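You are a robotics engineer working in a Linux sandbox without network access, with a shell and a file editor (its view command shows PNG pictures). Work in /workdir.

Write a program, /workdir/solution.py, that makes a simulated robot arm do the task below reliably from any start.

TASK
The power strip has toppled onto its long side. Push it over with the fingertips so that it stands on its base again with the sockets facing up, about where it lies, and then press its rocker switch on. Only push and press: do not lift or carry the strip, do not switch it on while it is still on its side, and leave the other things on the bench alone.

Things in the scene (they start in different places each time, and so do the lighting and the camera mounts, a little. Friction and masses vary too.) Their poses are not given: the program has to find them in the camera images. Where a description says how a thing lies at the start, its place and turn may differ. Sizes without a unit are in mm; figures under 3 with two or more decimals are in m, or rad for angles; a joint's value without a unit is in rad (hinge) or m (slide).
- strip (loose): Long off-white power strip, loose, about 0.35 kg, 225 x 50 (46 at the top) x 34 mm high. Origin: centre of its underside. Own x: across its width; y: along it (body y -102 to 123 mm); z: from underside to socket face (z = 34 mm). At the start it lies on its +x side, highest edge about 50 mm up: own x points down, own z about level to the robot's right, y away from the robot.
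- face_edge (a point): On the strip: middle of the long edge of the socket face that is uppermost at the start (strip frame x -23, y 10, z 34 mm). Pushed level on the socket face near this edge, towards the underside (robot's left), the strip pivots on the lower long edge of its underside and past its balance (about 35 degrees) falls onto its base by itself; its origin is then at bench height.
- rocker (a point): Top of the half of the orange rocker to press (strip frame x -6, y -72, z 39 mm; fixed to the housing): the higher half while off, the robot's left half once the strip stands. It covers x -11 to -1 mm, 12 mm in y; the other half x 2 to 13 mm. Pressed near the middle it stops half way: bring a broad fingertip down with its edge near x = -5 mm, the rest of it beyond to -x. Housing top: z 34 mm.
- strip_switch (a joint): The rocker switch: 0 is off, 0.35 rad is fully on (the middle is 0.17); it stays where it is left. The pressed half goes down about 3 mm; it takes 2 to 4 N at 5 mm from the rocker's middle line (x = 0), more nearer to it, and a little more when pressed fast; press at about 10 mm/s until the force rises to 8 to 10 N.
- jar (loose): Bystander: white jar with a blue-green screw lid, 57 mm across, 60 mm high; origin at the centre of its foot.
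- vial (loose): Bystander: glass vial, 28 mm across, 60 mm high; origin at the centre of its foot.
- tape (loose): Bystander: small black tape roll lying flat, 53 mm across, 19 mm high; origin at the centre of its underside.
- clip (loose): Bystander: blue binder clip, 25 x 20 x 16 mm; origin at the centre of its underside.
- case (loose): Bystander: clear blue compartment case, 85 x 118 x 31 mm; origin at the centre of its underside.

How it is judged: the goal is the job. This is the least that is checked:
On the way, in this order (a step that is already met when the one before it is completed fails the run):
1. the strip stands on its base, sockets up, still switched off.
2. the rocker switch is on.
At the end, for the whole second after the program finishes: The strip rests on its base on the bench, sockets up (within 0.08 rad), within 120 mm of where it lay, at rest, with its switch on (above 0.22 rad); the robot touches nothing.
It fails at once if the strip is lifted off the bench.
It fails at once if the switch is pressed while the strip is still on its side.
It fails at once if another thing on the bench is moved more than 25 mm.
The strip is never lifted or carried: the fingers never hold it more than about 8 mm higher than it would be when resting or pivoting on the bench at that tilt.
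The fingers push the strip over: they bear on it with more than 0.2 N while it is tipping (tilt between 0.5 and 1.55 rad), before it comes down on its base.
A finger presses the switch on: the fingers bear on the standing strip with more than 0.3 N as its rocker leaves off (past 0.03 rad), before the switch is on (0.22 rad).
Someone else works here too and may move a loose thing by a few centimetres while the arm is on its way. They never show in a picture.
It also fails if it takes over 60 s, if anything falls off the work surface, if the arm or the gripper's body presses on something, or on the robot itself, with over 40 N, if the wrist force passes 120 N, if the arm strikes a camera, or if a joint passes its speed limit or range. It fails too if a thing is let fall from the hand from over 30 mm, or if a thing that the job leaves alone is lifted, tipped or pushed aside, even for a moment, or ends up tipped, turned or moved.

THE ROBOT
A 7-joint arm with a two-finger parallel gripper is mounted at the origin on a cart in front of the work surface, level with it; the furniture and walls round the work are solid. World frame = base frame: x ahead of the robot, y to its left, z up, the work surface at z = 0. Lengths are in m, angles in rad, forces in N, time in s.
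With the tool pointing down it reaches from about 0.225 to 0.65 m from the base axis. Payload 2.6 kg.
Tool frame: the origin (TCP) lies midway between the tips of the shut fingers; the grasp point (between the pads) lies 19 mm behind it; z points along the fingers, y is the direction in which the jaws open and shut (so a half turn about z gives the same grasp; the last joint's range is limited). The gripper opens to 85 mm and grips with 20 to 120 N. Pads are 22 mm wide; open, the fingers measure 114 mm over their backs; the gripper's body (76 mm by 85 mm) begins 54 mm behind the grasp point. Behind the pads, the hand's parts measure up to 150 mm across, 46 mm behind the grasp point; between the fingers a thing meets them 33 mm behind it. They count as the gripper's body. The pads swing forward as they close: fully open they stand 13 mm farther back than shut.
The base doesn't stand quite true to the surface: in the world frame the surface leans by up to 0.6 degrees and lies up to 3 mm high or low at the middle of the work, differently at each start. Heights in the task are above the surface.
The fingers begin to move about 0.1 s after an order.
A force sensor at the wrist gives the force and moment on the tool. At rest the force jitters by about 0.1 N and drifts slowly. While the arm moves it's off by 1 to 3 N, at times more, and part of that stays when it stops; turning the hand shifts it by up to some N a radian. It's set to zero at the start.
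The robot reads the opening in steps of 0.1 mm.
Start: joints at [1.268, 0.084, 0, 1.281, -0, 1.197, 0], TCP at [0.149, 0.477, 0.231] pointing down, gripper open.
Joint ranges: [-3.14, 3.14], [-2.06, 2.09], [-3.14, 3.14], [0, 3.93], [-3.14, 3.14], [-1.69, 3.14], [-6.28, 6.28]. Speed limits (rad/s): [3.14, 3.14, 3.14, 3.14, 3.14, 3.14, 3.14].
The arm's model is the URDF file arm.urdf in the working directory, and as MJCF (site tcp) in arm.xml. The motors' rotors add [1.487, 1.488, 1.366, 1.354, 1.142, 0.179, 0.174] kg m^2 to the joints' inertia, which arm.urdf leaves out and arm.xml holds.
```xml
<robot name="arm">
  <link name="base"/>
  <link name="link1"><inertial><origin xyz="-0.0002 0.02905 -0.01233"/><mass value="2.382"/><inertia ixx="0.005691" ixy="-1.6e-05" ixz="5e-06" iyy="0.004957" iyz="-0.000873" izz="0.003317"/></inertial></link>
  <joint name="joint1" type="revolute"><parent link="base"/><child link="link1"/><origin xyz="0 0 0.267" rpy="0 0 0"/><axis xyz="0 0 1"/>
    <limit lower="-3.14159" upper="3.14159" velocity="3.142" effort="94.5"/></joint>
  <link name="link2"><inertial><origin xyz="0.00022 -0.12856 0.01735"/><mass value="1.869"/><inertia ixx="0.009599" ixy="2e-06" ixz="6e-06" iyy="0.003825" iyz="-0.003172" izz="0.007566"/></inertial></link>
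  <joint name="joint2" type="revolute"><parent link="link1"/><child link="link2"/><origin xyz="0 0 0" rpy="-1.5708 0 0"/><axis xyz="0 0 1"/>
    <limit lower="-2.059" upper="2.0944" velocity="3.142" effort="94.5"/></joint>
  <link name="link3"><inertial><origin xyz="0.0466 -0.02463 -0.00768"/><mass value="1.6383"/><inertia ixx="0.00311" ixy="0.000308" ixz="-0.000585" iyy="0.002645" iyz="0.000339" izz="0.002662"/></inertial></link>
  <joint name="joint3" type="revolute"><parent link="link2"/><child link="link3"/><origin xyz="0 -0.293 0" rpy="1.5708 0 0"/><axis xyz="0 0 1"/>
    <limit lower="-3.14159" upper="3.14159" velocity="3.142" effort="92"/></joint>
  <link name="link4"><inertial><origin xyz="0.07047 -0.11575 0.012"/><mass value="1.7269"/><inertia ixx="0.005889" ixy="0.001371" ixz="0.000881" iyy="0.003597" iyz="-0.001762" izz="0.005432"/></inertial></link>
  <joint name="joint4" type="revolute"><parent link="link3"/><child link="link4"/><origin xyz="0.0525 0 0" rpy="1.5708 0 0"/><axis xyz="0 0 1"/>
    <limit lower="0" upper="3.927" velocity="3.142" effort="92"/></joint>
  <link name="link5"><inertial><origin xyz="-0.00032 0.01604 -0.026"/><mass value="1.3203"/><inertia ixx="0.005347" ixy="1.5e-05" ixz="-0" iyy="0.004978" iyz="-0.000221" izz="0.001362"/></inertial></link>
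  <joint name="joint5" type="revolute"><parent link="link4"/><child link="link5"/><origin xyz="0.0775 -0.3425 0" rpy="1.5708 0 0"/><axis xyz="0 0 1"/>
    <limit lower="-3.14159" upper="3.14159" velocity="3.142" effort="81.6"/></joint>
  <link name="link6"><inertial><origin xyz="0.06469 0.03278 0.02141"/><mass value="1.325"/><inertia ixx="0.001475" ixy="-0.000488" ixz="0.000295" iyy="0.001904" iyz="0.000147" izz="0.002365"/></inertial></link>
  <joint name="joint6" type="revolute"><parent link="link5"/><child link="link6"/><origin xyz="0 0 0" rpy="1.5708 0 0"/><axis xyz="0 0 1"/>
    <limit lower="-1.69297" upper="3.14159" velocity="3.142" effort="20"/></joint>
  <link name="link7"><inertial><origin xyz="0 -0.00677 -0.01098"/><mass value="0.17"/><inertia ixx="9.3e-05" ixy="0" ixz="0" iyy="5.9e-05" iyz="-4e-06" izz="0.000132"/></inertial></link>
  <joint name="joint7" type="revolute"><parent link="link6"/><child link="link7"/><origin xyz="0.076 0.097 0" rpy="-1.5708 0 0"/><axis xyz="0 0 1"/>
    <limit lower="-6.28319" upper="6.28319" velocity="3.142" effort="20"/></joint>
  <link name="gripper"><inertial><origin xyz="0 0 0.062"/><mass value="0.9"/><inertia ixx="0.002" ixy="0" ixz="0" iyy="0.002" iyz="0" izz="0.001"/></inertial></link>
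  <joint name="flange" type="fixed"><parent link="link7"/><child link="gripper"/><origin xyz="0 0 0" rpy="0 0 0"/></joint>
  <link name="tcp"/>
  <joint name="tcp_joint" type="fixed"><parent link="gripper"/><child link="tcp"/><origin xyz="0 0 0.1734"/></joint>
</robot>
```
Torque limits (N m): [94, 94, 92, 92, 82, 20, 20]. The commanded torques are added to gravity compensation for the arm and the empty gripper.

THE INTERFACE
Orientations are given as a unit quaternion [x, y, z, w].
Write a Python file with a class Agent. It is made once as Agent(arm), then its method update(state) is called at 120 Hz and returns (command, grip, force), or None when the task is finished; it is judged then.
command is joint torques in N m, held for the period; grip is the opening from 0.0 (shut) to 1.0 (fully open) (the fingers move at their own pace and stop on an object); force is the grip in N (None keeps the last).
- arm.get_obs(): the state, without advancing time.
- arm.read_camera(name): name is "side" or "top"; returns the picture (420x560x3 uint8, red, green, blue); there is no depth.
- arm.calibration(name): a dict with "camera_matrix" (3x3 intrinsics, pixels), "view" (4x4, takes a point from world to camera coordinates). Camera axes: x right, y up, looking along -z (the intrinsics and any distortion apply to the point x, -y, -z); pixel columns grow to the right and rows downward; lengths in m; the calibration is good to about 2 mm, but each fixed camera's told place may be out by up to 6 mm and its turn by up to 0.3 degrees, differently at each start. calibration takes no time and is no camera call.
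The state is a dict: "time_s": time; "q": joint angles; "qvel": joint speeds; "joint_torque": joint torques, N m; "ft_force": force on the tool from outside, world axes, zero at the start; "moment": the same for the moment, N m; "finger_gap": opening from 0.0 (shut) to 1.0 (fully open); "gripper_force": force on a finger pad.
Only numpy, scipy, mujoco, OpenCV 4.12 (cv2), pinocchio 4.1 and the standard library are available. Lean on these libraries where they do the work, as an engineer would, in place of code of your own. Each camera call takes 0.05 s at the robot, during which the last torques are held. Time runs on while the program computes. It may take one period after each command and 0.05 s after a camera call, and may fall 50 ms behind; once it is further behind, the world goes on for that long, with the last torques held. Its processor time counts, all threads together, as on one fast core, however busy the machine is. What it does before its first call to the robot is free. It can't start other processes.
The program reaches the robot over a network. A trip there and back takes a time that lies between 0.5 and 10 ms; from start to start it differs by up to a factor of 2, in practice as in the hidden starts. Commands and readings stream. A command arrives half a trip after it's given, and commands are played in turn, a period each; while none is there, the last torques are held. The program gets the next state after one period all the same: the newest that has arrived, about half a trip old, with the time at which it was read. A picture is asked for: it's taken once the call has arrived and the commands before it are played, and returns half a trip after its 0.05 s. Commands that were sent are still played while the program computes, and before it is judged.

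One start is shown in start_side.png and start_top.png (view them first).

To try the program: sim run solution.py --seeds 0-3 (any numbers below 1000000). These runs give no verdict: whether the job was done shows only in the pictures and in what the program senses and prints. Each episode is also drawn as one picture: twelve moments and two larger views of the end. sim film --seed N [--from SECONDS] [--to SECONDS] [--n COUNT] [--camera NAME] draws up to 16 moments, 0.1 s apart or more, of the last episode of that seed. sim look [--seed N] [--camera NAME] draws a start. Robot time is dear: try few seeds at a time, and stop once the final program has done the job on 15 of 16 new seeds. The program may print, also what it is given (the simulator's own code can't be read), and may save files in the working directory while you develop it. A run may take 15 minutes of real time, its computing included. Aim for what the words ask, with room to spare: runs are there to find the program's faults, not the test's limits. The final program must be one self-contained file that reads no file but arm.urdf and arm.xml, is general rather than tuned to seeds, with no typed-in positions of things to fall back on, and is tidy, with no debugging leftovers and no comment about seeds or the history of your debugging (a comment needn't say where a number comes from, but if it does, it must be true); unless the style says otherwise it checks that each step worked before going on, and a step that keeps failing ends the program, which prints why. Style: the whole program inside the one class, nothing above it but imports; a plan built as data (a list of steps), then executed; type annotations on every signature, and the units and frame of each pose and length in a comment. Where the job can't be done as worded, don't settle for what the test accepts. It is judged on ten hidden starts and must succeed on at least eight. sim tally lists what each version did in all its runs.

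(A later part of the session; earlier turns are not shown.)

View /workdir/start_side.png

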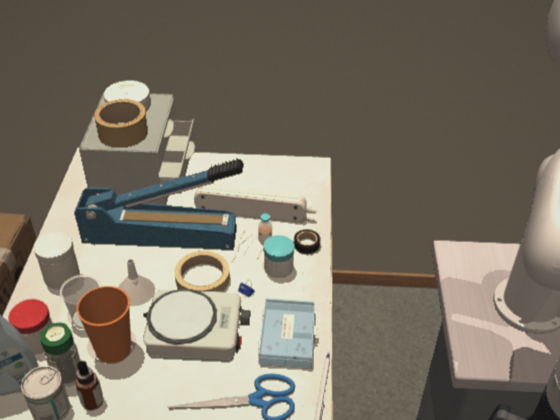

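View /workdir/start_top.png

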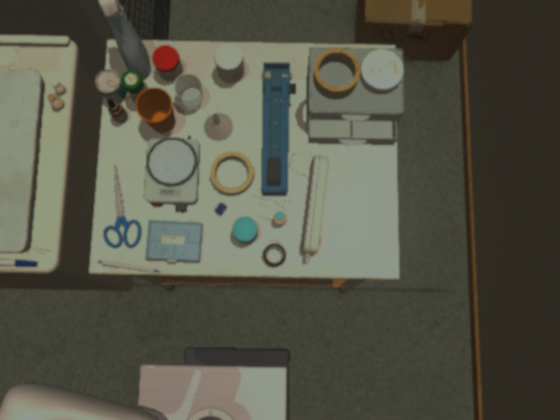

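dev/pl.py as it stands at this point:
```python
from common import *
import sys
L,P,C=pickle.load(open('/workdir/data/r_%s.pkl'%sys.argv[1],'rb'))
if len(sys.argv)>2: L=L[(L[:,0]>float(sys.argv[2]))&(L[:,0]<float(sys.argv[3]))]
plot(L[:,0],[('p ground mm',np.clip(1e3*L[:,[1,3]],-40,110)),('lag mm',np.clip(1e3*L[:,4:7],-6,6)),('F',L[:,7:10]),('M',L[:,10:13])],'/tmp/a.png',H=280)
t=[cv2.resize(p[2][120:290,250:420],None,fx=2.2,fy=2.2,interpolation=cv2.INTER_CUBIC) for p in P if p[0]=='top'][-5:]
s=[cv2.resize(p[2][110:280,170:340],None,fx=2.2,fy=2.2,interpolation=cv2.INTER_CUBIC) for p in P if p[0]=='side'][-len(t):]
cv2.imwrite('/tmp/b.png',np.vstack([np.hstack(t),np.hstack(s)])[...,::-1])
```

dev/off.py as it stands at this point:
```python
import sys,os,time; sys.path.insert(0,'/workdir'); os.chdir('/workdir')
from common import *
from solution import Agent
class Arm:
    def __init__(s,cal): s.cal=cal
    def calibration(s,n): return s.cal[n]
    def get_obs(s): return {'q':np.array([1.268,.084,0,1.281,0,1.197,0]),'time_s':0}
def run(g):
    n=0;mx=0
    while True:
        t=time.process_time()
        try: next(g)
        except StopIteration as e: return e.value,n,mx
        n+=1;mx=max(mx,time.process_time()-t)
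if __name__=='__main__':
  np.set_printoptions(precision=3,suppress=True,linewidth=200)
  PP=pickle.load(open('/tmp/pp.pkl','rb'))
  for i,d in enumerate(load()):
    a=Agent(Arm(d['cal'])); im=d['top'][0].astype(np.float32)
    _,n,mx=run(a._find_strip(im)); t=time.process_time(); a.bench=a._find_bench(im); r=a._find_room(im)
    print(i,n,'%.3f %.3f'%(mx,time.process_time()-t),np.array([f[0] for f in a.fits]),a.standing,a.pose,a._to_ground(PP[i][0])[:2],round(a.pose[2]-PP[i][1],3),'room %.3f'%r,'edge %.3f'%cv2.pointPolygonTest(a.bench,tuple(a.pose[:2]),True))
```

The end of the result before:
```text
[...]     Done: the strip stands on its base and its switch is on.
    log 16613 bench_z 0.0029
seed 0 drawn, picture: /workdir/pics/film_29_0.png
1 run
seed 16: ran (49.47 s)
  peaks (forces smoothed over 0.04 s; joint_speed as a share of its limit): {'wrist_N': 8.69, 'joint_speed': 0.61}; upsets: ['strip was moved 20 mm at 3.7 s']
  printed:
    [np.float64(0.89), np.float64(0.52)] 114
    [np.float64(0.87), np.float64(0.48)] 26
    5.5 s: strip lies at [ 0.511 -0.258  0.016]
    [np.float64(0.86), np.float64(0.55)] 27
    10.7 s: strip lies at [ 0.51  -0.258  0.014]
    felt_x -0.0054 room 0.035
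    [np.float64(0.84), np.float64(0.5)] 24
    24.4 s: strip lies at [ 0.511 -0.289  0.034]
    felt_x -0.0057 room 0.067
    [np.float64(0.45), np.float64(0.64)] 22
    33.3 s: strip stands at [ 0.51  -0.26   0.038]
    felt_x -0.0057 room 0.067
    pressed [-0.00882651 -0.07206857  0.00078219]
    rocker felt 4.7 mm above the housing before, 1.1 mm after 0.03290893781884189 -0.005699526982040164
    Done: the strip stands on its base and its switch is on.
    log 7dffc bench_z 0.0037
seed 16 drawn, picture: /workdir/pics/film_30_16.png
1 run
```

```bash
cd /workdir/dev; python pl.py 7dffc 5 50
```

View /tmp/a.png

View /tmp/b.png

```bash
cd /workdir; sim film --seed 16 --from 15.5 --to 21.5 --n 6 --camera side
```

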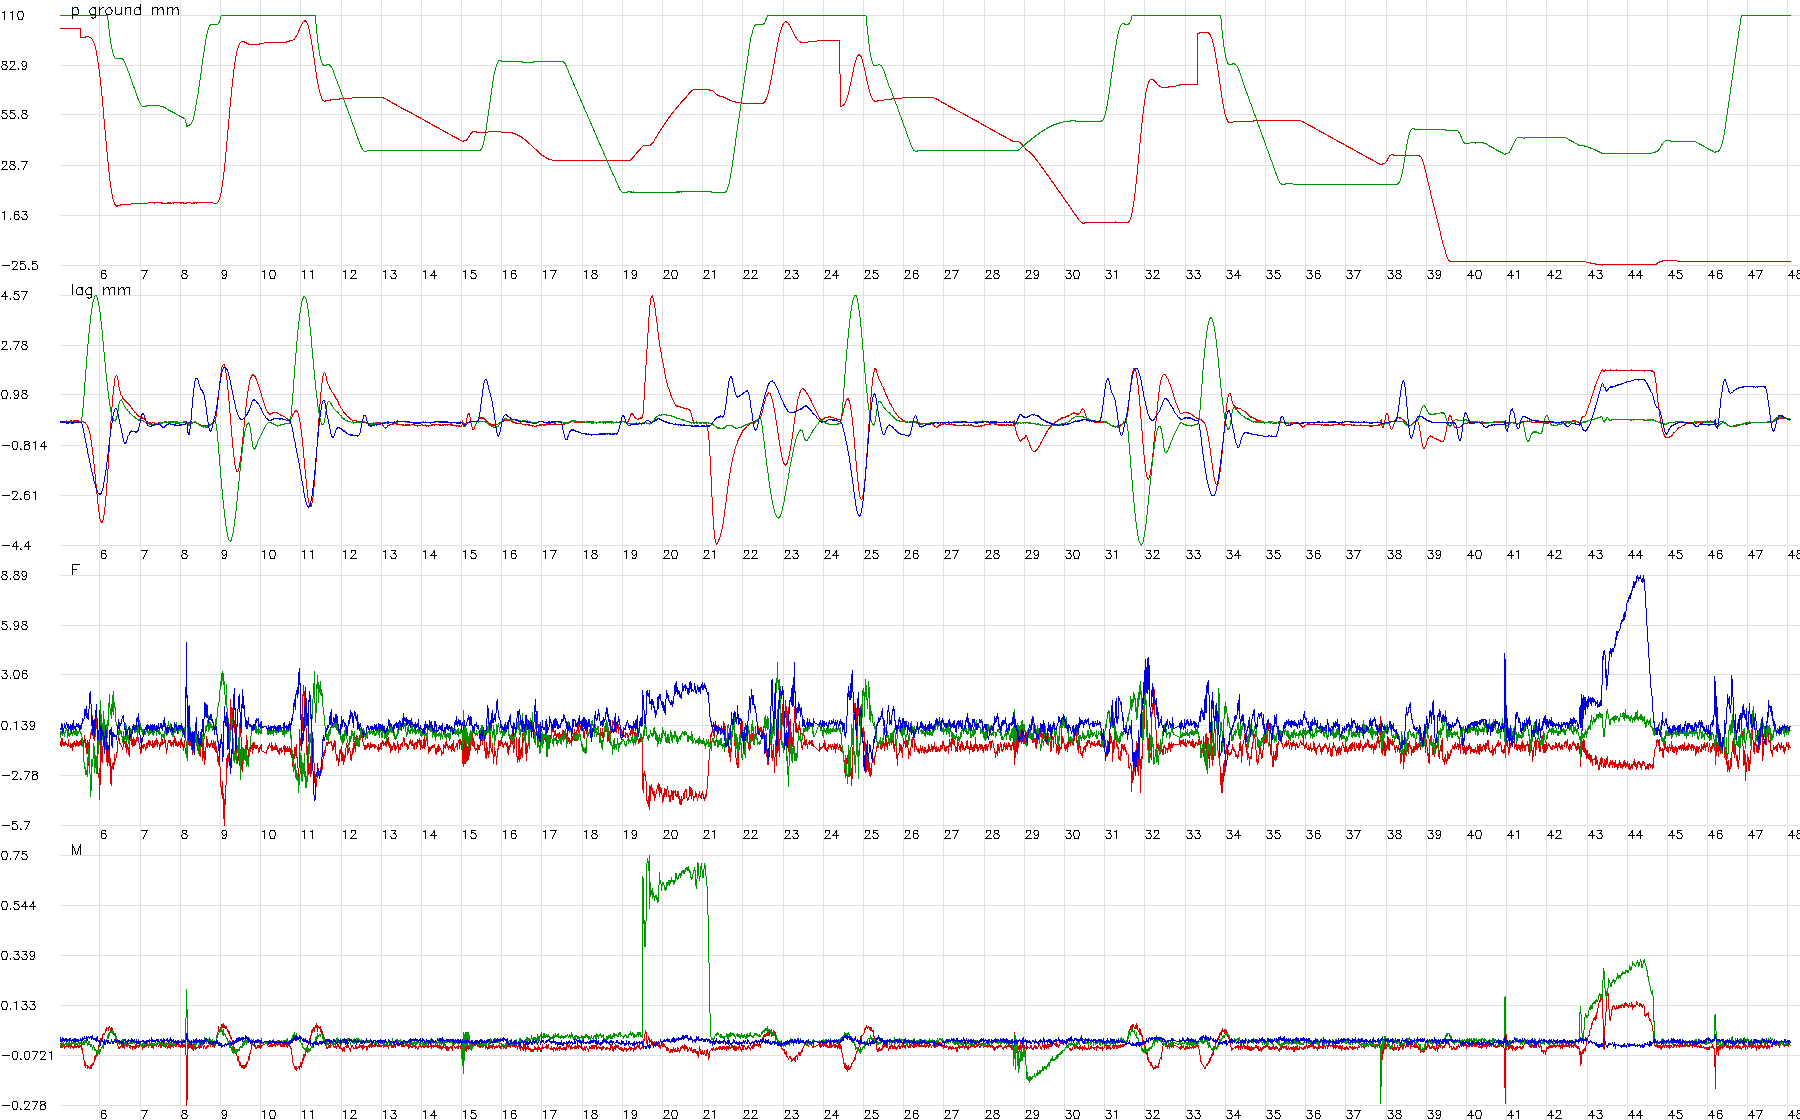

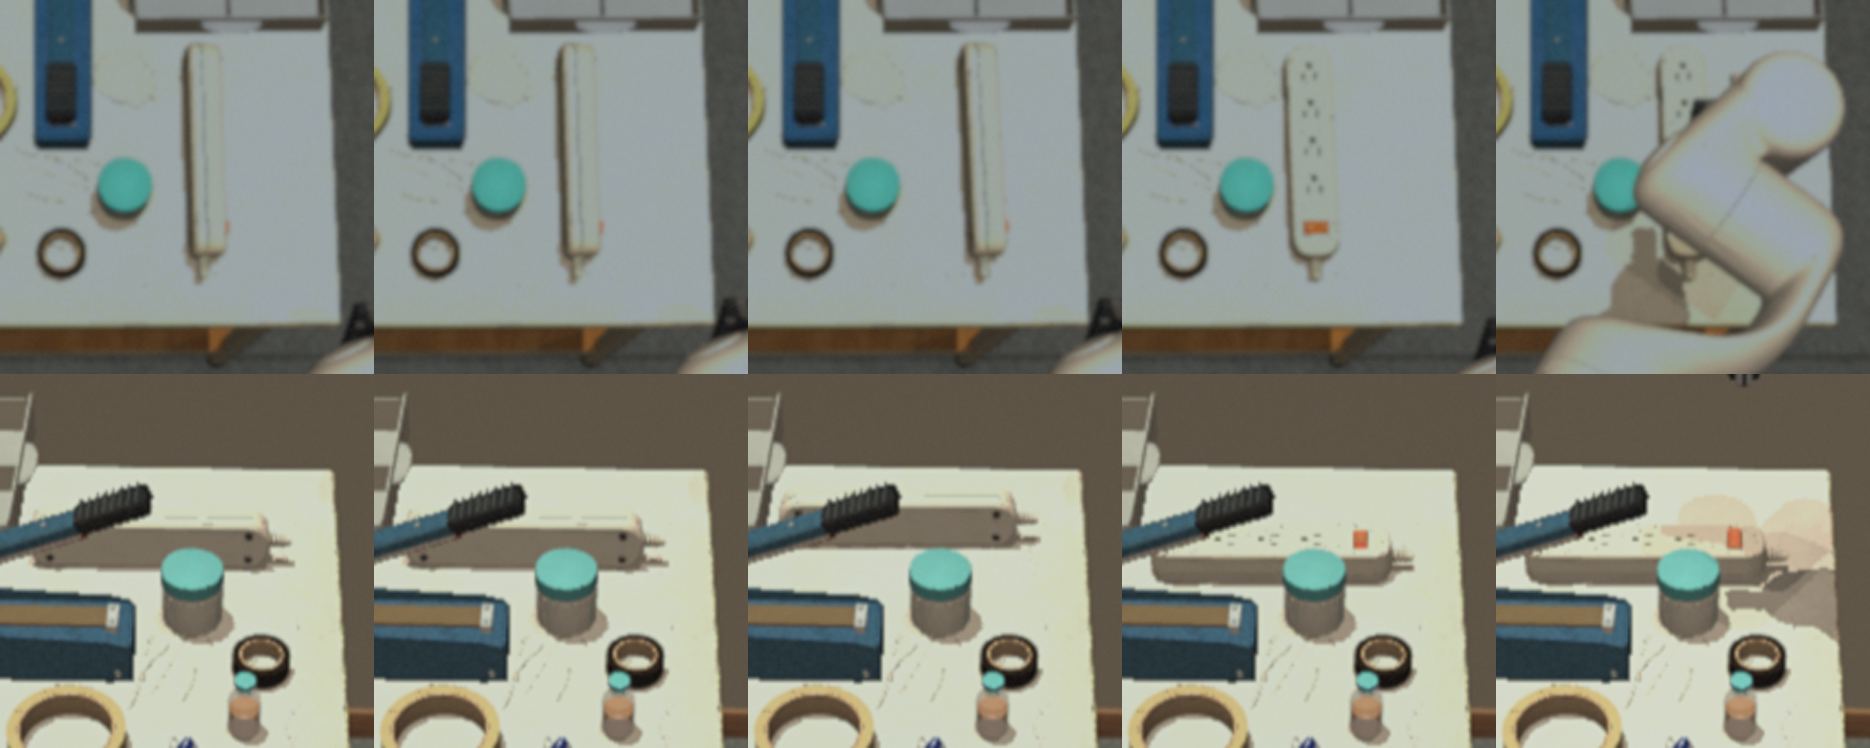

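```text
picture: /workdir/pics/part_0_16.png
```

View /workdir/pics/part_0_16.png

```bash
cd /workdir/dev; python - <<'E'
from off import *
T=[]
for h in('16613','7dffc'):
    L,P,C=pickle.load(open('/workdir/data/r_%s.pkl'%h,'rb'))
    a=Agent(Arm(C)); im=[p[2] for p in P if p[0]=='top'][-2].astype(np.float32); run(a._find_strip(im))
    X,Y=np.meshgrid(np.arange(-.04,.04,.00025),np.arange(.14,-.14,-.00025))
    v=cv2.remap(im,a._project('top',a._to_world(np.stack([X,Y,0*X+.034],-1))).astype(np.float32),None,cv2.INTER_CUBIC)
    v=np.clip((v/np.median(v,(0,1))*150-150)*2.5+170,0,255).astype(np.uint8)
    for k in range(0,29): cv2.line(v,(0,k*40),(20 if k!=14 else 60,k*40),(255,0,0)); cv2.line(v,(k*40,0),(k*40,20),(255,0,0))
    T.append(v); print(a._redness(im)[tuple(a._project('top',a._to_world(a.ROCKER)).astype(int)[::-1])])
cv2.imwrite('/tmp/a.png',np.hstack(T)[...,::-1])
E
```

View /tmp/a.png

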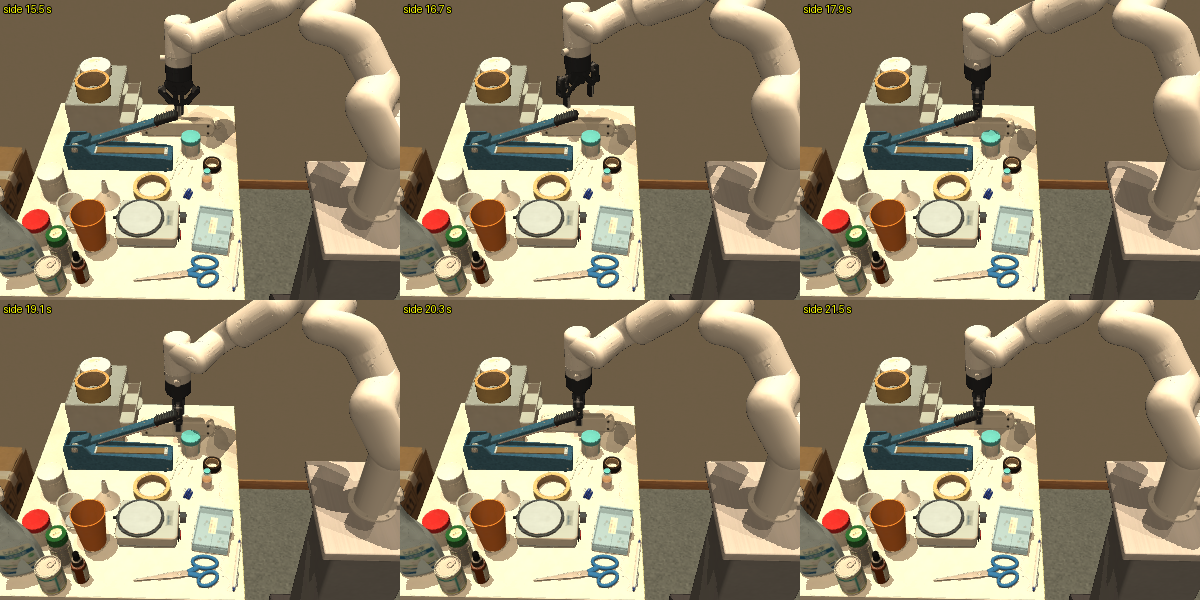

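```text
Traceback (most recent call last):
  File "<stdin>", line 1, in <module>
  File "/workdir/dev/off.py", line 2, in <module>
    from common import *
ModuleNotFoundError: No module named 'common'
```

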